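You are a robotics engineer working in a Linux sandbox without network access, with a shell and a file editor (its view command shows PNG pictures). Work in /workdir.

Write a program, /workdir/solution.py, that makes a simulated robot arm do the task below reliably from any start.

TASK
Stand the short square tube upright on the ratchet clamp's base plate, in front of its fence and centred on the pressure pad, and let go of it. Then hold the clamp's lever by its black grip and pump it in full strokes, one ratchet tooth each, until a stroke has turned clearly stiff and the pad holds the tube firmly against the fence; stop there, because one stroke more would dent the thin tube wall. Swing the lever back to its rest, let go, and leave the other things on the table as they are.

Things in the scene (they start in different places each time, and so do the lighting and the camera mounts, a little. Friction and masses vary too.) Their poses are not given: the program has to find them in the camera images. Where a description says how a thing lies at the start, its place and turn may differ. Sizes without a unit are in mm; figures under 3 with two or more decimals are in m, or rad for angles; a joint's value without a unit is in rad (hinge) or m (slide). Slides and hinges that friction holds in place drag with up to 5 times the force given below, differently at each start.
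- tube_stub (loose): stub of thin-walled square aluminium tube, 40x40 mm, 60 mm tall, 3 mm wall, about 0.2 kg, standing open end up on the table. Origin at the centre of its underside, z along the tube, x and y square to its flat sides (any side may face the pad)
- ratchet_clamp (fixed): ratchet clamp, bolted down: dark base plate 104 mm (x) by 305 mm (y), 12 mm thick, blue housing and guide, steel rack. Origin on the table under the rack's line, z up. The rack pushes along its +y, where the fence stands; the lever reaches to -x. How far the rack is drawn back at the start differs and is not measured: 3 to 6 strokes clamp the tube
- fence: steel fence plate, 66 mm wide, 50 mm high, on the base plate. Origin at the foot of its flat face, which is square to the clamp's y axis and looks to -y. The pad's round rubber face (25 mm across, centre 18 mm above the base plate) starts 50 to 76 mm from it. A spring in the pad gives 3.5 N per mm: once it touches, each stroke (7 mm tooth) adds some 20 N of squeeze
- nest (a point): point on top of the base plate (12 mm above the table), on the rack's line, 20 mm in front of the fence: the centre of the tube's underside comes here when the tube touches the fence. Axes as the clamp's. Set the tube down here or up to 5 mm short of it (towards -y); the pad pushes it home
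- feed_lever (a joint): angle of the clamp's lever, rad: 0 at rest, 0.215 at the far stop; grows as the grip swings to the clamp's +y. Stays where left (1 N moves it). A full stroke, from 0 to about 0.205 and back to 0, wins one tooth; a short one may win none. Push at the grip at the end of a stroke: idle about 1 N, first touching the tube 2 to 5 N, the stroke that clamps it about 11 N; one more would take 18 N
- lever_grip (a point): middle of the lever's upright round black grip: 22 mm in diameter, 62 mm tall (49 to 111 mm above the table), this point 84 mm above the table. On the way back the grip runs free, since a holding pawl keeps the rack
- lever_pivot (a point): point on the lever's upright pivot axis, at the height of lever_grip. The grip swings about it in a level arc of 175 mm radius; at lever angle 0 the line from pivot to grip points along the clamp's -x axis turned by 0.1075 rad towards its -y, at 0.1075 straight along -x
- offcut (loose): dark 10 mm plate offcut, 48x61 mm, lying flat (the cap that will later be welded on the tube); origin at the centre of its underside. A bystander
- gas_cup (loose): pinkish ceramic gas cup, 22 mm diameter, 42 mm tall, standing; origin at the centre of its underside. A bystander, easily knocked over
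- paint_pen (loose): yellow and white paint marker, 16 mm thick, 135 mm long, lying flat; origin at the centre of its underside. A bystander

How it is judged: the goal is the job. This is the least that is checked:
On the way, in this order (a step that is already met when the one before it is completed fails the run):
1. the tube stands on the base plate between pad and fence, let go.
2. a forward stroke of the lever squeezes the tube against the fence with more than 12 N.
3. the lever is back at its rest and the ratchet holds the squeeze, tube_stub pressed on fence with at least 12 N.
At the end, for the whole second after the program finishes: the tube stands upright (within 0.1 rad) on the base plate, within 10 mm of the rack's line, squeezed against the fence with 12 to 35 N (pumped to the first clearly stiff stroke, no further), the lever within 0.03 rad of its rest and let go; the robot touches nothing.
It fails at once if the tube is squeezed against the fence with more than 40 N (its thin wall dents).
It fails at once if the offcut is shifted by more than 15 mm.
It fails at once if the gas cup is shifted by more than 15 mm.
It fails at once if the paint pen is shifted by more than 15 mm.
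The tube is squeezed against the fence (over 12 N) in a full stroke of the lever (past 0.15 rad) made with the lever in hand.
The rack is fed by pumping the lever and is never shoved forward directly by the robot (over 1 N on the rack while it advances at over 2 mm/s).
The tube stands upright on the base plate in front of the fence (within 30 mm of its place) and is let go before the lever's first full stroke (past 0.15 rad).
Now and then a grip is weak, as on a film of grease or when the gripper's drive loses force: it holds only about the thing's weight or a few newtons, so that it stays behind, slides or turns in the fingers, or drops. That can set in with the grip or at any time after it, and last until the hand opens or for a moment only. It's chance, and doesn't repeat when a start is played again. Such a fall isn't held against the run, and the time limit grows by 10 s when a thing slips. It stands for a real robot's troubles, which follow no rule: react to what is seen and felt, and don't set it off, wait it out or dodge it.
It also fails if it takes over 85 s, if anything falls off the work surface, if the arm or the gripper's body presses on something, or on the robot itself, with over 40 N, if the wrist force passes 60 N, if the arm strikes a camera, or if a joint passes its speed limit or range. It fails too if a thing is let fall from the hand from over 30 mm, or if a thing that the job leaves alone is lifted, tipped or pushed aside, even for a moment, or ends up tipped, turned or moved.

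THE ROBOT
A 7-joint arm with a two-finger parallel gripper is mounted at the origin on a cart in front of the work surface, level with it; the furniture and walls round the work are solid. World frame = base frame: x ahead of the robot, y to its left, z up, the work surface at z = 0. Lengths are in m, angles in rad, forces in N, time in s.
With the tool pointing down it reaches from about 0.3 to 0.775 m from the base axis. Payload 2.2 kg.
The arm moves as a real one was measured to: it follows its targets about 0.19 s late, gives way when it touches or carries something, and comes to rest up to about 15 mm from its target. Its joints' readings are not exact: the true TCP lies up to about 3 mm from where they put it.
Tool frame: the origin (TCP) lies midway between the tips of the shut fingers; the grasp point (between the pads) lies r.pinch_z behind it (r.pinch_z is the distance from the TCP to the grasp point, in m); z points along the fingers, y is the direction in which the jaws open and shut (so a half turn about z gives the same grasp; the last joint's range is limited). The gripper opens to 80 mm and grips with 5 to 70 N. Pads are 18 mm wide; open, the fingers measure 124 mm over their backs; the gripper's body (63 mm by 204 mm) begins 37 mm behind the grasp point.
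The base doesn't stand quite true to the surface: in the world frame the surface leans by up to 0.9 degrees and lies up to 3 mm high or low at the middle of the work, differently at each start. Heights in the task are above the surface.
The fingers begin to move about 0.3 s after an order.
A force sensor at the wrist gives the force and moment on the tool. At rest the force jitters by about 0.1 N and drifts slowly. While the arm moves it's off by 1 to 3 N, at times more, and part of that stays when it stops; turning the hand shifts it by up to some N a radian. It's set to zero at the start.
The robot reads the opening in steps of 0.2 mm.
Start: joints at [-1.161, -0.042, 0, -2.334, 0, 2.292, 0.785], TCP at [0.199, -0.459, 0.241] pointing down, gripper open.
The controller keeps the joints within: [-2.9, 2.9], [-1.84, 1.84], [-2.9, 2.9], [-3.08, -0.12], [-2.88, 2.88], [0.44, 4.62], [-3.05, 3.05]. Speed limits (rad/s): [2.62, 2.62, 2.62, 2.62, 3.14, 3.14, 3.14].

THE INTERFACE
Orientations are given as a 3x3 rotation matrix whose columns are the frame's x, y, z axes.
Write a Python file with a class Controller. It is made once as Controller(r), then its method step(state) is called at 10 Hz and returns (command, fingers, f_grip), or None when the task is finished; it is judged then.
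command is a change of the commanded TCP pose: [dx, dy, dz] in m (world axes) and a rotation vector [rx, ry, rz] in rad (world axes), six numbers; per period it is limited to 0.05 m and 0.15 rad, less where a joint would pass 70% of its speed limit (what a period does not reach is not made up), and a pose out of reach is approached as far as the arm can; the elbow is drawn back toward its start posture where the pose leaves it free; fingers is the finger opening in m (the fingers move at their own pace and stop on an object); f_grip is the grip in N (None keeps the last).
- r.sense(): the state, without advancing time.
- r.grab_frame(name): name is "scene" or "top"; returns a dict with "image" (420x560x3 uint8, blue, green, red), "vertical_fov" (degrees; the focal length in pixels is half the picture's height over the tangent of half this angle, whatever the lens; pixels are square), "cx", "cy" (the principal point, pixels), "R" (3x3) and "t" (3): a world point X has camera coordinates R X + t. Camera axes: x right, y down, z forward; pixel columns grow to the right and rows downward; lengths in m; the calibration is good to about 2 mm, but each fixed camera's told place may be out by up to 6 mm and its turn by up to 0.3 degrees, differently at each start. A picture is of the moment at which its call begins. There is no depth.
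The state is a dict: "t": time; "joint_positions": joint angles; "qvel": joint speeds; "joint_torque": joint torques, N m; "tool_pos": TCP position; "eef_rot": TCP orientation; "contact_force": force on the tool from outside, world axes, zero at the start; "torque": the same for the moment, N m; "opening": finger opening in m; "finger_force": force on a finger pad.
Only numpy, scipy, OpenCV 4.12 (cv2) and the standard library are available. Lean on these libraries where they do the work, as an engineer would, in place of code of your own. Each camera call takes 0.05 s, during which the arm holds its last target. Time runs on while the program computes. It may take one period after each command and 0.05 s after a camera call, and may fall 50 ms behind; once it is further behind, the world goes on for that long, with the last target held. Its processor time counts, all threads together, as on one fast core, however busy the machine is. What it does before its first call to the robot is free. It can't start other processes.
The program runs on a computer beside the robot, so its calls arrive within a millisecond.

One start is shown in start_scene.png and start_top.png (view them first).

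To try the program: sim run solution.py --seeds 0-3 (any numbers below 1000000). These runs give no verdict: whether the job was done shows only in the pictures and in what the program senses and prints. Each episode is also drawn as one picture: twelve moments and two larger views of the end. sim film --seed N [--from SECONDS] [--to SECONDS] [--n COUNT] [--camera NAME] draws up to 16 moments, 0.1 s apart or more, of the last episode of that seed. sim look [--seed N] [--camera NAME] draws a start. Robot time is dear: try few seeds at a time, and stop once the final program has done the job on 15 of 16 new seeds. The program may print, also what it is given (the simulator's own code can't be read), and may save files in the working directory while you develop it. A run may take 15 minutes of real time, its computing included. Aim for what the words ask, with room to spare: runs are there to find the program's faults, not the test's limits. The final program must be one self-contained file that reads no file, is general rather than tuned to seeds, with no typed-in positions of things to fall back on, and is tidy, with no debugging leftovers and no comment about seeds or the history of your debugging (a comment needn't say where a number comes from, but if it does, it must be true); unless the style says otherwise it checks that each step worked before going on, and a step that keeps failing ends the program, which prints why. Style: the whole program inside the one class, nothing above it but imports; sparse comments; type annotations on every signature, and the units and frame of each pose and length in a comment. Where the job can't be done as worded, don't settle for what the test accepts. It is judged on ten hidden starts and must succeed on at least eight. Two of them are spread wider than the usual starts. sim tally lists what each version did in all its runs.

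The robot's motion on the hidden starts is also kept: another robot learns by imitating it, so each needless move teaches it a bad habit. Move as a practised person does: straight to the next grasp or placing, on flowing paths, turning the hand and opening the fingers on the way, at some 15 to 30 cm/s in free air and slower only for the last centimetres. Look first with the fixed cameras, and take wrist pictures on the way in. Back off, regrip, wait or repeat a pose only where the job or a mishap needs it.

View /workdir/start_scene.png

View /workdir/start_top.png

```bash
cd /workdir; ls -la; sim --help; sim run --help; sim look --help; sim film --help; nproc; python3 -c "import cv2,scipy,numpy;print(cv2.__version__,scipy.__version__,numpy.__version__)"
```

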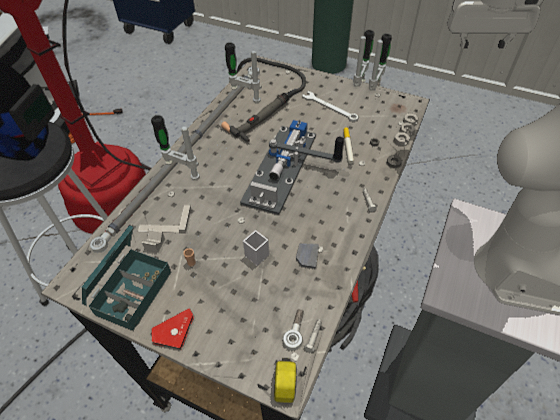

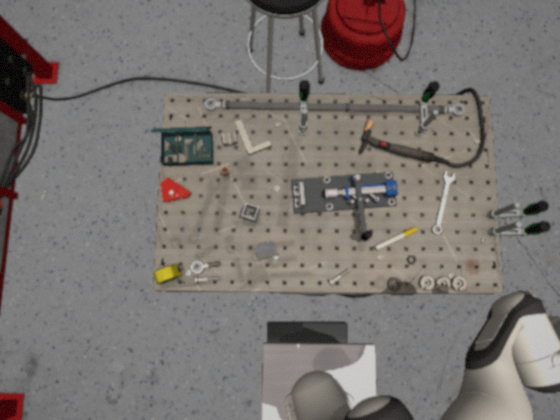

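```text
total 760
drwxr-xr-x  3 agent agent   4096 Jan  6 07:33 .
drwxr-xr-x 23 root  root    4096 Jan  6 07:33 ..
drwxr-xr-x  2 agent agent   4096 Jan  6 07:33 pics
-rw-r--r--  1 agent agent 408290 Jan  1  1970 start_scene.png
-rw-r--r--  1 agent agent 354692 Jan  1  1970 start_top.png
usage: sim [-h] {run,look,film,tally} ...

positional arguments:
  {run,look,film,tally}

options:
  -h, --help            show this help message and exit
usage: sim run [-h] [--seeds SEEDS] [--film] program

positional arguments:
  program

options:
  -h, --help     show this help message and exit
  --seeds SEEDS
  --film
usage: sim look [-h] [--seed SEED] [--camera CAMERA]

options:
  -h, --help       show this help message and exit
  --seed SEED
  --camera CAMERA
usage: sim film [-h] [--seed SEED] [--from START] [--to STOP] [--n N]
                [--camera CAMERA]

options:
  -h, --help       show this help message and exit
  --seed SEED
  --from START
  --to STOP
  --n N
  --camera CAMERA
4
4.12.0 1.16.1 2.3.5
```

```bash
cd /workdir; mkdir -p data; cat > grab.py <<'E'
import numpy as np, pickle, os, time
class Controller:
    def __init__(s,r):
        s.r=r
        d={n:[r.grab_frame(n) for _ in range(2)] for n in ("scene","top")}
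        d['state']=r.sense(); d['pinch']=r.pinch_z
        k=len(os.listdir('/workdir/data'))
        import hashlib
        h=hashlib.md5(d['top'][0]['t'].tobytes()).hexdigest()[:6]
        pickle.dump(d,open(f'/workdir/data/{h}.pkl','wb'))
        print(h, r.pinch_z,[a for a in dir(r) if a[0]!='_'])
        for n in ("scene","top"): print({a:b for a,b in d[n][0].items() if a!='image'})
        print(d['state'])
    def step(s,st): return None
E
time sim run grab.py --seeds 0-1; ls data pics; sim look --seed 2
```

```text
seed 0: ran (1.5 s)
  peaks (forces smoothed over 0.04 s; joint_speed as a share of its limit): {'wrist_N': 0.06, 'joint_speed': 0.0}
  printed:
    016e04 0.0088 ['PlanningError', 'grab_frame', 'pinch_z', 'sense']
    {'vertical_fov': 49.48697942351325, 'cx': 280.2627941658196, 'cy': 202.0916788464081, 'R': array([[-0.91446542, -0.40420684, -0.01923102],
           [-0.29270299,  0.69352225, -0.65829465],
           [ 0.27942434, -0.59635872, -0.75251466]]), 't': array([0.48178388, 0.15121077, 0.98485497])}
    {'vertical_fov': 48.142484588657794, 'cx': 285.3389228298602, 'cy': 208.78329649200666, 'R': array([[ 0.00259286, -0.99997863, -0.00600088],
           [-0.98412051, -0.00148659, -0.17749537],
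           [ 0.17748266,  0.00636581, -0.98410334]]), 't': array([0.09415021, 0.53583607, 1.29998864])}
    {'t': 0.2, 'joint_positions': array([-1.16109634e+00, -4.19848234e-02,  9.92772782e-05, -2.33686485e+00,
           -2.70299546e-06,  2.29253623e+00,  7.85397731e-01]), 'qvel': array([ 0.00086643, -0.00082646,  0.00135004,  0.00033066, -0.0005525 ,
           -0.00055428, -0.00025553]), 'joint_torque': array([ -0.0816779 , -26.6079679 ,  -0.12551588,  21.2496771 ,
             0.47543679,   2.40753339,   0.081372  ]), 'tool_pos': array([ 0.19879721, -0.45764593,  0.24019938]), 'eef_rot': array([[ 3.98425014e-01, -9.17200428e-01, -9.39509436e-04],
           [-9.17197915e-01, -3.98426122e-01,  2.14726140e-03],
           [-2.34379417e-03,  6.19344413e-06, -9.99997253e-01]]), 'contact_force': array([-0.26303337, -0.12159741, -0.34234485]), 'torque': array([ 0.00101897, -0.00720515,  0.01745107]), 'finger_force': 0.0, 'opening': 0.080416}
seed 1: ran (1.5 s)
  peaks (forces smoothed over 0.04 s; joint_speed as a share of its limit): {'wrist_N': 0.05, 'joint_speed': 0.0}
  printed:
    0b7fff 0.0088 ['PlanningError', 'grab_frame', 'pinch_z', 'sense']
    {'vertical_fov': 49.48697942351325, 'cx': 280.2627941658196, 'cy': 202.0916788464081, 'R': array([[-0.88862908, -0.45856121,  0.00774466],
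           [-0.3499099 ,  0.66696784, -0.65781225],
           [ 0.29648175, -0.58726103, -0.75314212]]), 't': array([0.52577452, 0.17116435, 0.98153139])}
    {'vertical_fov': 48.142484588657794, 'cx': 285.3389228298602, 'cy': 208.78329649200666, 'R': array([[-0.01904034, -0.99980695,  0.00485149],
           [-0.9897921 ,  0.0181637 , -0.14135655],
           [ 0.14124114, -0.00749344, -0.98994686]]), 't': array([0.08787304, 0.50166546, 1.31291986])}
    {'t': 0.2, 'joint_positions': array([-1.16110027e+00, -4.19802784e-02,  9.88614618e-05, -2.33686647e+00,
           -2.15517395e-07,  2.29253853e+00,  7.85401611e-01]), 'qvel': array([-2.63053429e-04,  8.90460053e-05, -3.49387065e-04, -1.06336678e-03,
           -4.34820681e-05,  5.56378188e-04,  1.44743268e-04]), 'joint_torque': array([  0.31444661, -26.69168355,   0.2946804 ,  21.21406059,
             0.46350546,   2.40080419,   0.07833965]), 'tool_pos': array([ 0.19879523, -0.45764615,  0.24019662]), 'eef_rot': array([[ 3.98415956e-01, -9.17204363e-01, -9.39310405e-04],
           [-9.17201839e-01, -3.98417064e-01,  2.15156032e-03],
           [-2.34765781e-03,  4.32126665e-06, -9.99997244e-01]]), 'contact_force': array([-0.09847319, -0.05920344, -0.16487452]), 'torque': array([ 0.00672005, -0.00886434,  0.00218974]), 'finger_force': 0.0, 'opening': 0.080416}
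2 run
data:
016e04.pkl
0b7fff.pkl

pics:
picture: /workdir/pics/look_1.png

real	0m6.980s
user	0m0.029s
sys	0m0.008s
```

```bash
cd /workdir; sim run grab.py --seeds 2-23 | grep -A2 '^seed' | grep -v peaks; sim run grab.py --seeds 0 | head -5; ls -tr data; sim tally
```

View /workdir/pics/look_1.png

```text
seed 2: ran (1.5 s)
  printed:
--
seed 3: ran (1.5 s)
  printed:
--
seed 4: ran (1.5 s)
  printed:
--
seed 5: ran (1.5 s)
  printed:
--
seed 6: ran (1.5 s)
  printed:
--
seed 7: ran (1.5 s)
  printed:
--
seed 8: ran (1.5 s)
  printed:
--
seed 9: ran (1.5 s)
  printed:
--
seed 10: ran (1.5 s)
  printed:
--
seed 11: ran (1.5 s)
  printed:
--
seed 12: ran (1.5 s)
  printed:
--
seed 13: ran (1.5 s)
  printed:
--
seed 14: ran (1.5 s)
  printed:
--
seed 15: ran (1.5 s)
  printed:
--
seed 16: ran (1.5 s)
  printed:
--
seed 17: ran (1.5 s)
  printed:
--
seed 18: ran (1.5 s)
  printed:
--
seed 19: ran (1.5 s)
  printed:
--
seed 20: ran (1.5 s)
  printed:
--
seed 21: ran (1.5 s)
  printed:
--
seed 22: ran (1.5 s)
  printed:
--
seed 23: ran (1.5 s)
  printed:
seed 0: ran (1.5 s)
  peaks (forces smoothed over 0.04 s; joint_speed as a share of its limit): {'wrist_N': 0.06, 'joint_speed': 0.0}
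  printed:
    016e04 0.0088 ['PlanningError', 'grab_frame', 'pinch_z', 'sense']
    {'vertical_fov': 49.48697942351325, 'cx': 280.2627941658196, 'cy': 202.0916788464081, 'R': array([[-0.91446542, -0.40420684, -0.01923102],
0b7fff.pkl
b0686a.pkl
9b635c.pkl
229bf8.pkl
6181b2.pkl
b94eb6.pkl
ca72b6.pkl
d9fa91.pkl
aa0f99.pkl
d9f616.pkl
2f94d2.pkl
44f941.pkl
c62baf.pkl
178fa7.pkl
6c0c5a.pkl
ed62f0.pkl
2db727.pkl
ab6d67.pkl
6e9a92.pkl
a84bee.pkl
385955.pkl
8b496d.pkl
ba5c7c.pkl
016e04.pkl
version 1, grab.py: 25 runs, on seeds 0-23; peak wrist force 0 N, highest fall 0 mm, largest shift of a thing to be left alone 0 mm
The program as it stands hasn't run.
```

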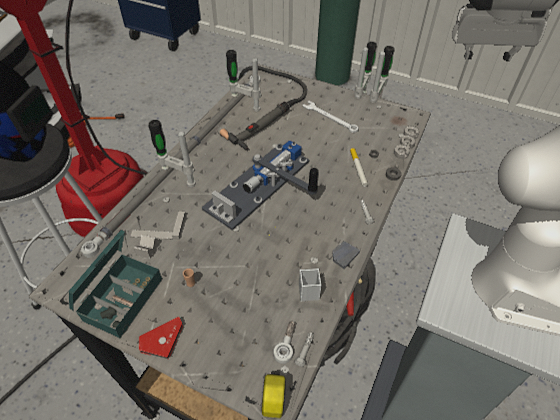

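```bash
cd /workdir; i=1; for f in $(ls -tr data | head -23); do mv data/$f data/s$i.pkl; i=$((i+1)); done; mv data/016e04.pkl data/s0.pkl
cat > util.py <<'E'
import numpy as np, cv2, pickle
def load(s): return pickle.load(open(f'/workdir/data/s{s}.pkl','rb'))
def K(f):
    fo=210/np.tan(np.radians(f['vertical_fov'])/2); return np.array([[fo,0,f['cx']],[0,fo,f['cy']],[0,0,1]])
def proj(f,X):
    p=(np.asarray(X)@f['R'].T+f['t'])@K(f).T; return p[...,:2]/p[...,2:]
def ortho(f,z,x0=.25,x1=.8,y0=-.35,y1=.45,res=.001,img=None):
    xs=np.arange(x1,x0,-res); ys=np.arange(y1,y0,-res)
    X,Y=np.meshgrid(xs,ys,indexing='ij'); p=proj(f,np.stack([X,Y,0*X+z],-1)).astype(np.float32)
    return cv2.remap(f['image'] if img is None else img,p[...,0],p[...,1],cv2.INTER_CUBIC)
def tile(ims,n):
    while len(ims)%n: ims=ims+[ims[0]*0]
    return np.vstack([np.hstack(ims[i:i+n]) for i in range(0,len(ims),n)])
E
python3 -c "
from util import *
cv2.imwrite('pics/a.png',tile([ortho(load(s)['top'][0],.012,res=.002) for s in range(24)],4))
cv2.imwrite('pics/b.png',tile([load(s)['scene'][0]['image'][80:340,150:430] for s in range(24)],6))
d=load(0)
cv2.imwrite('pics/c.png',cv2.resize(d['scene'][0]['image'][105:295,190:390],None,fx=6,fy=6,interpolation=cv2.INTER_CUBIC))
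cv2.imwrite('pics/d.png',cv2.resize(d['top'][0]['image'][150:280,210:430],None,fx=6,fy=6,interpolation=cv2.INTER_CUBIC))
for n in ('scene','top'):
  print(np.std(d[n][0]['image'].astype(float)-d[n][1]['image']), -d[n][0]['R'].T@d[n][0]['t'])
"
```

View /workdir/pics/a.png

View /workdir/pics/b.png

View /workdir/pics/c.png

View /workdir/pics/d.png

```text
1.8818347555023858 [0.20964209 0.67719916 0.84992424]
2.485041129907475 [0.29635771 0.08666928 1.37499657]
```

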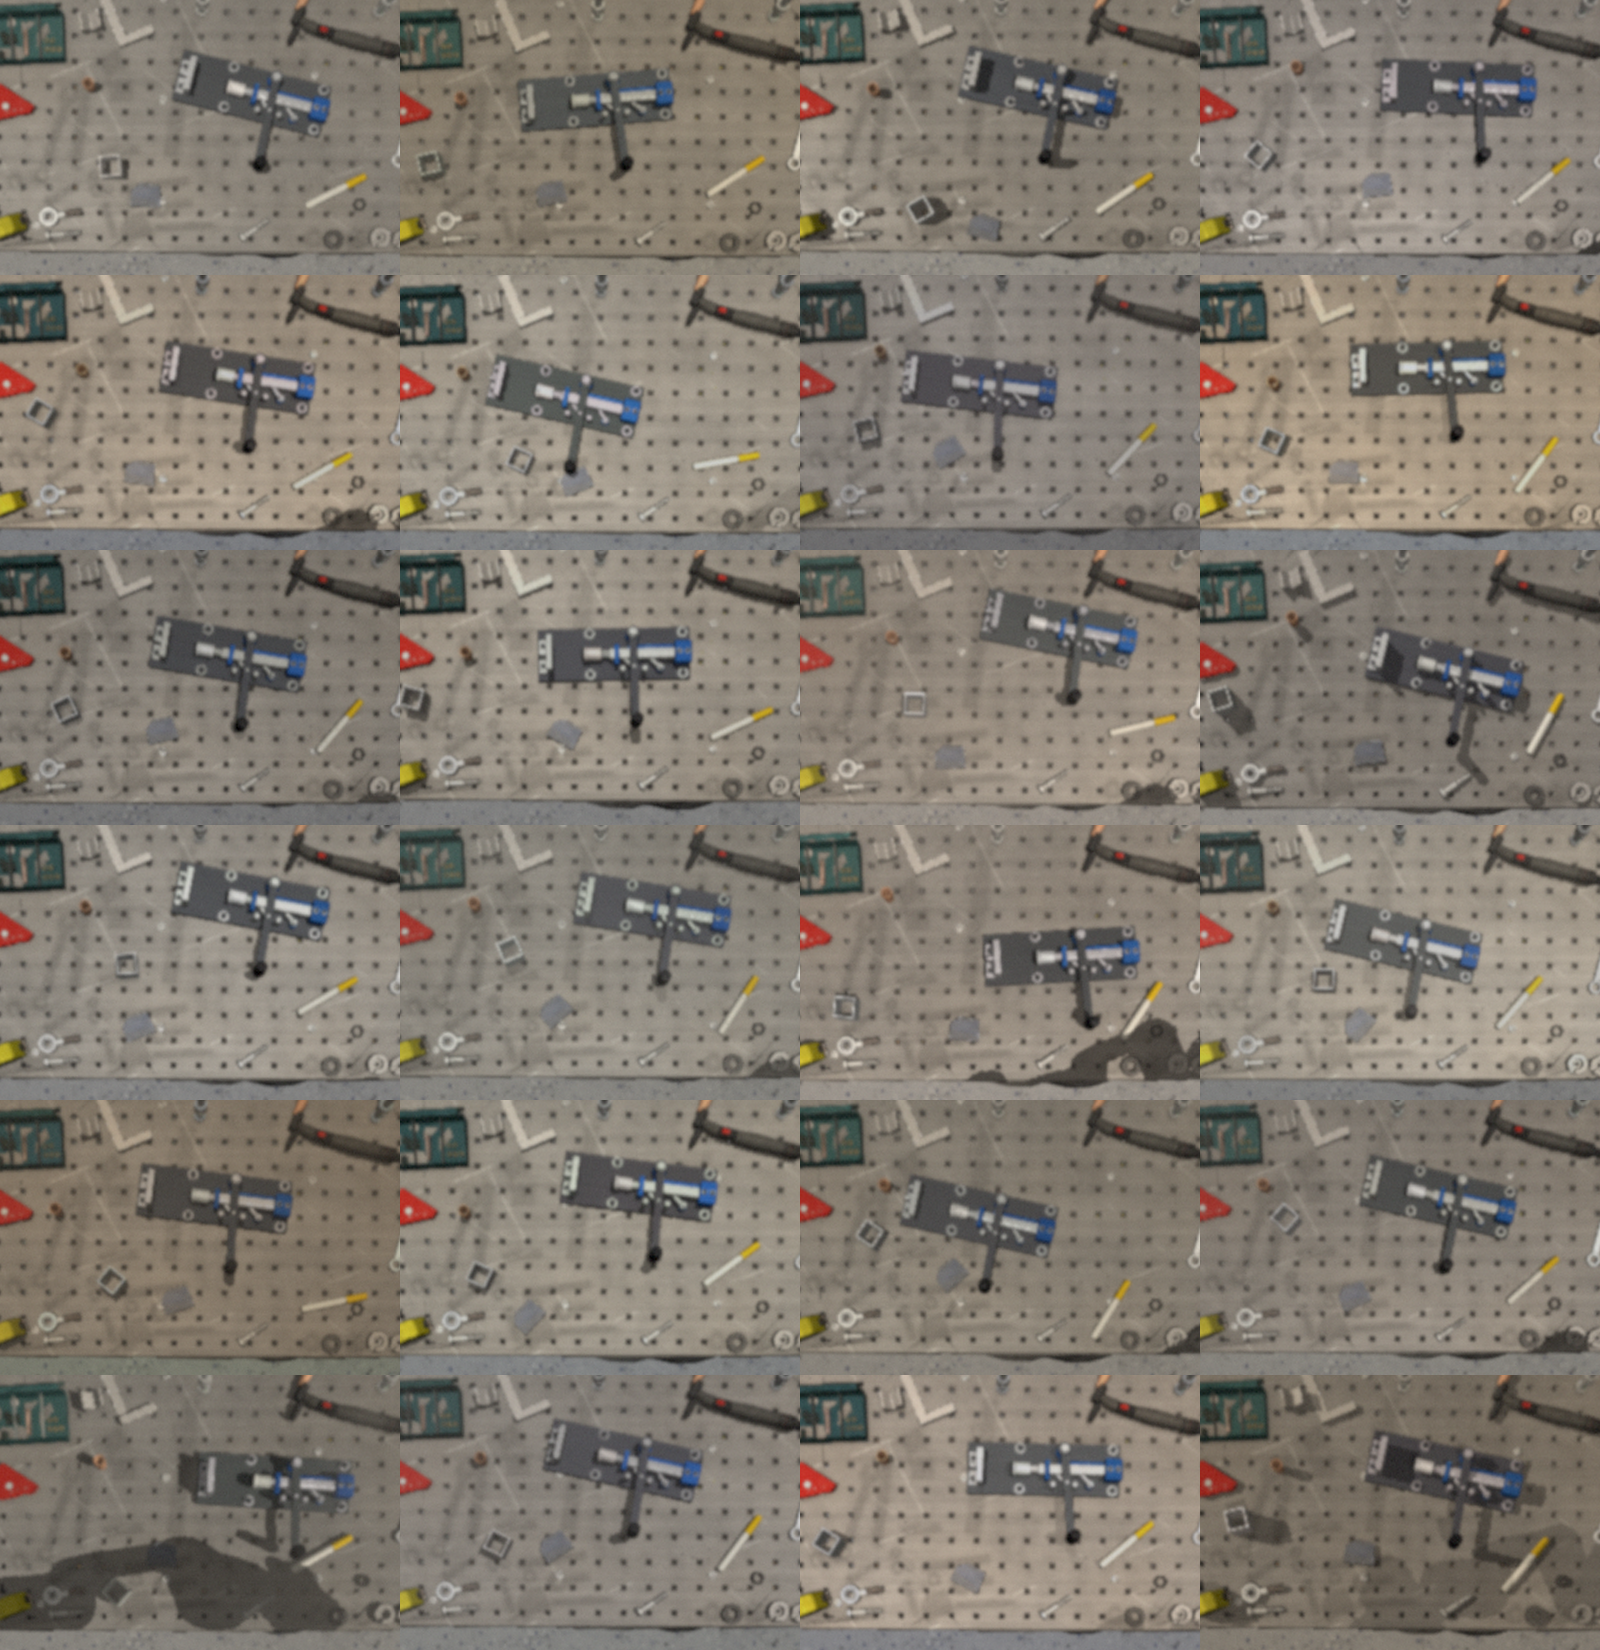

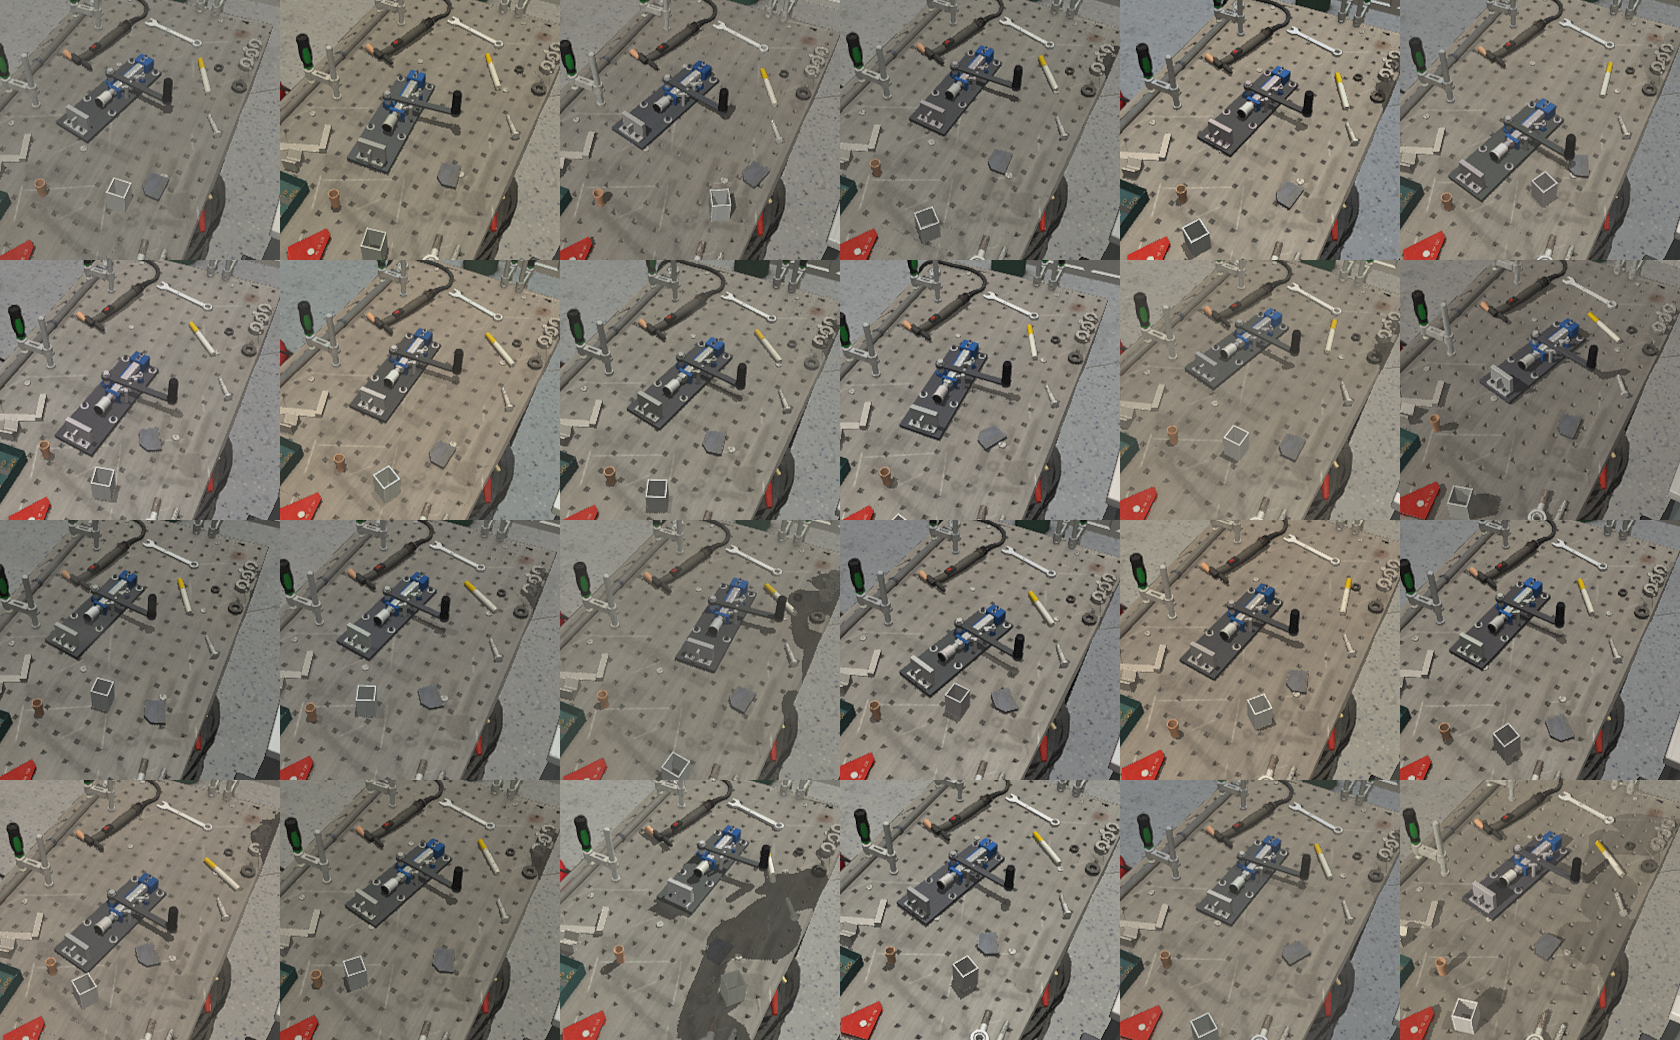

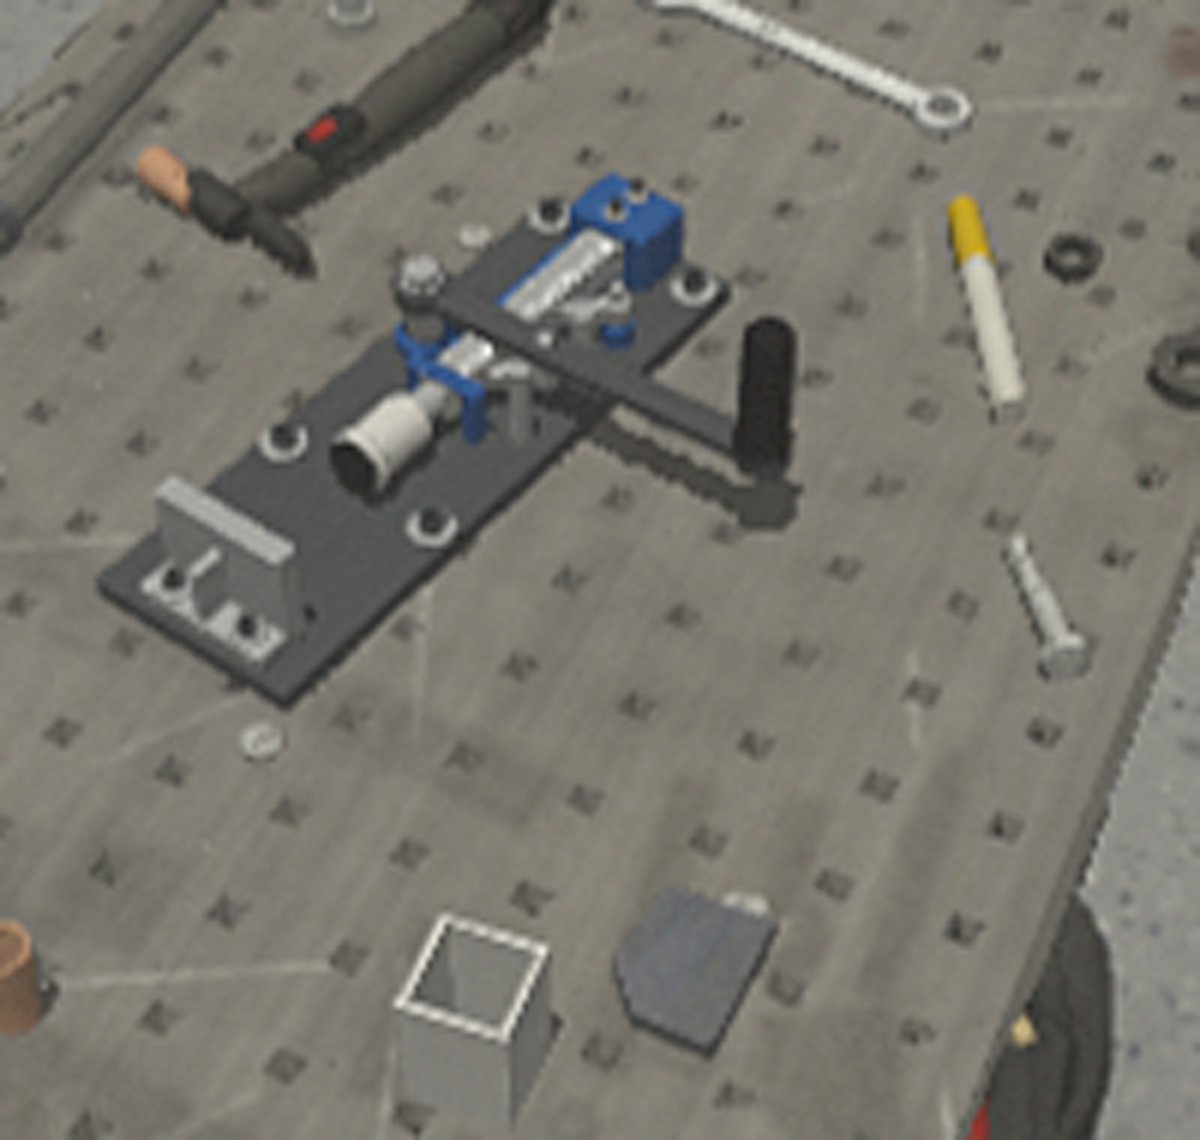

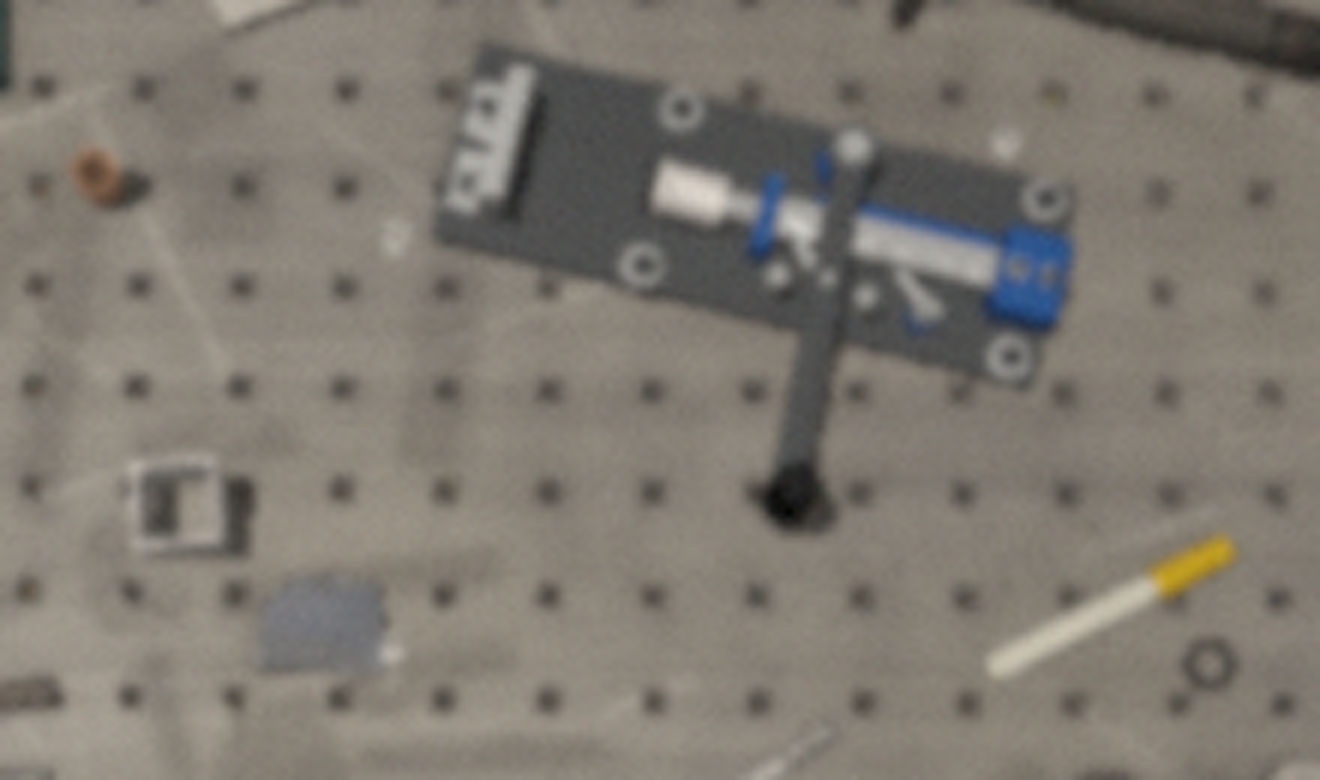

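```bash
cd /workdir; cat > grid.py <<'E'
from util import *
from scipy.optimize import least_squares
from scipy import ndimage as ni
np.set_printoptions(precision=4,suppress=True,linewidth=150)
for s in range(8):
  d=load(s)
  for n in ('top','scene'):
    f=d[n][0]; o=ortho(f,0,.27,.85,-.5,.5,.001).astype(np.float32).mean(2)
    g=cv2.GaussianBlur(o,(0,0),9)-cv2.GaussianBlur(o,(0,0),4)
    g/=cv2.GaussianBlur(o,(0,0),9)
    m=(g==ni.maximum_filter(g,25))&(g>.04)&(g<.25); i,j=np.nonzero(m)
    P=np.c_[.85-i*.001,.5-j*.001]
    ph=np.angle(np.exp(2j*np.pi*P/.05).sum(0))/2/np.pi*.05
    G=np.round((P-ph)/.05)*.05+ph; k=np.linalg.norm(G-P,axis=1)<.012; P,G=P[k],G[k]
    uv=proj(f,np.c_[P,0*P[:,0]]); Km=K(f)
    def res(p,kk):
        R=cv2.Rodrigues(p[:3])[0]@f['R']; q=np.c_[G,0*G[:,0]]@R.T+f['t']+p[3:6]; q=q[:,:2]/q[:,2:]
        q=q*(1+kk*p[6]*(q**2).sum(1,keepdims=True)); return (q*Km[0,0]+Km[:2,2]-uv).ravel()
    out=[]
    for kk in (0,1):
        r=least_squares(res,np.zeros(7),args=(kk,),loss='cauchy',f_scale=.4); out.append((np.median(abs(r.fun)).round(3),r.x[6].round(4)))
    print(s,n,len(P),ph*1000,out)
E
python3 grid.py
python3 -c "
from util import *
ims=[]
for s in (20,23,11,10,14,2):
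  d=load(s); ims.append(ortho(d['scene'][0],.06,.3,.56,.1,.46,.0009)); ims.append(ortho(d['top'][0],.06,.3,.56,.1,.46,.0009))
cv2.imwrite('pics/a.png',tile(ims,4))
"
```

View /workdir/pics/a.png

```text
0 top 182 [-21.4088  -2.0467] [(np.float64(0.185), np.float64(0.0)), (np.float64(0.185), np.float64(-0.0003))]
0 scene 178 [18.5219 -1.9271] [(np.float64(0.26), np.float64(0.0)), (np.float64(0.257), np.float64(-0.0134))]
1 top 188 [20.1866  4.9053] [(np.float64(0.15), np.float64(0.0)), (np.float64(0.152), np.float64(-0.0158))]
1 scene 163 [-23.9201   2.9207] [(np.float64(0.174), np.float64(0.0)), (np.float64(0.174), np.float64(-0.0105))]
2 top 184 [-19.8718   0.0364] [(np.float64(0.179), np.float64(0.0)), (np.float64(0.177), np.float64(-0.01))]
2 scene 153 [22.4228 13.7266] [(np.float64(0.254), np.float64(0.0)), (np.float64(0.255), np.float64(-0.0084))]
3 top 190 [24.9641 -6.6668] [(np.float64(0.183), np.float64(0.0)), (np.float64(0.184), np.float64(-0.0069))]
3 scene 149 [-22.6782  -1.2202] [(np.float64(0.196), np.float64(0.0)), (np.float64(0.199), np.float64(-0.015))]
4 top 187 [21.9754 -1.9899] [(np.float64(0.143), np.float64(0.0)), (np.float64(0.136), np.float64(-0.015))]
4 scene 86 [-19.4323  -2.6246] [(np.float64(0.207), np.float64(0.0)), (np.float64(0.166), np.float64(-0.0633))]
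5 top 183 [18.2831 -1.5312] [(np.float64(0.148), np.float64(0.0)), (np.float64(0.147), np.float64(-0.0084))]
5 scene 149 [-23.2155  -7.1964] [(np.float64(0.189), np.float64(0.0)), (np.float64(0.193), np.float64(-0.0376))]
6 top 184 [-22.7421  -5.102 ] [(np.float64(0.141), np.float64(0.0)), (np.float64(0.138), np.float64(-0.0069))]
6 scene 163 [-16.3632  -4.5457] [(np.float64(0.185), np.float64(0.0)), (np.float64(0.188), np.float64(-0.0137))]
7 top 179 [23.6593 -4.7161] [(np.float64(0.145), np.float64(0.0)), (np.float64(0.144), np.float64(-0.0032))]
7 scene 153 [-18.8246  -5.6605] [(np.float64(0.209), np.float64(0.0)), (np.float64(0.211), np.float64(-0.0191))]
/workdir/grid.py:10: RuntimeWarning: invalid value encountered in divide
  g/=cv2.GaussianBlur(o,(0,0),9)
```

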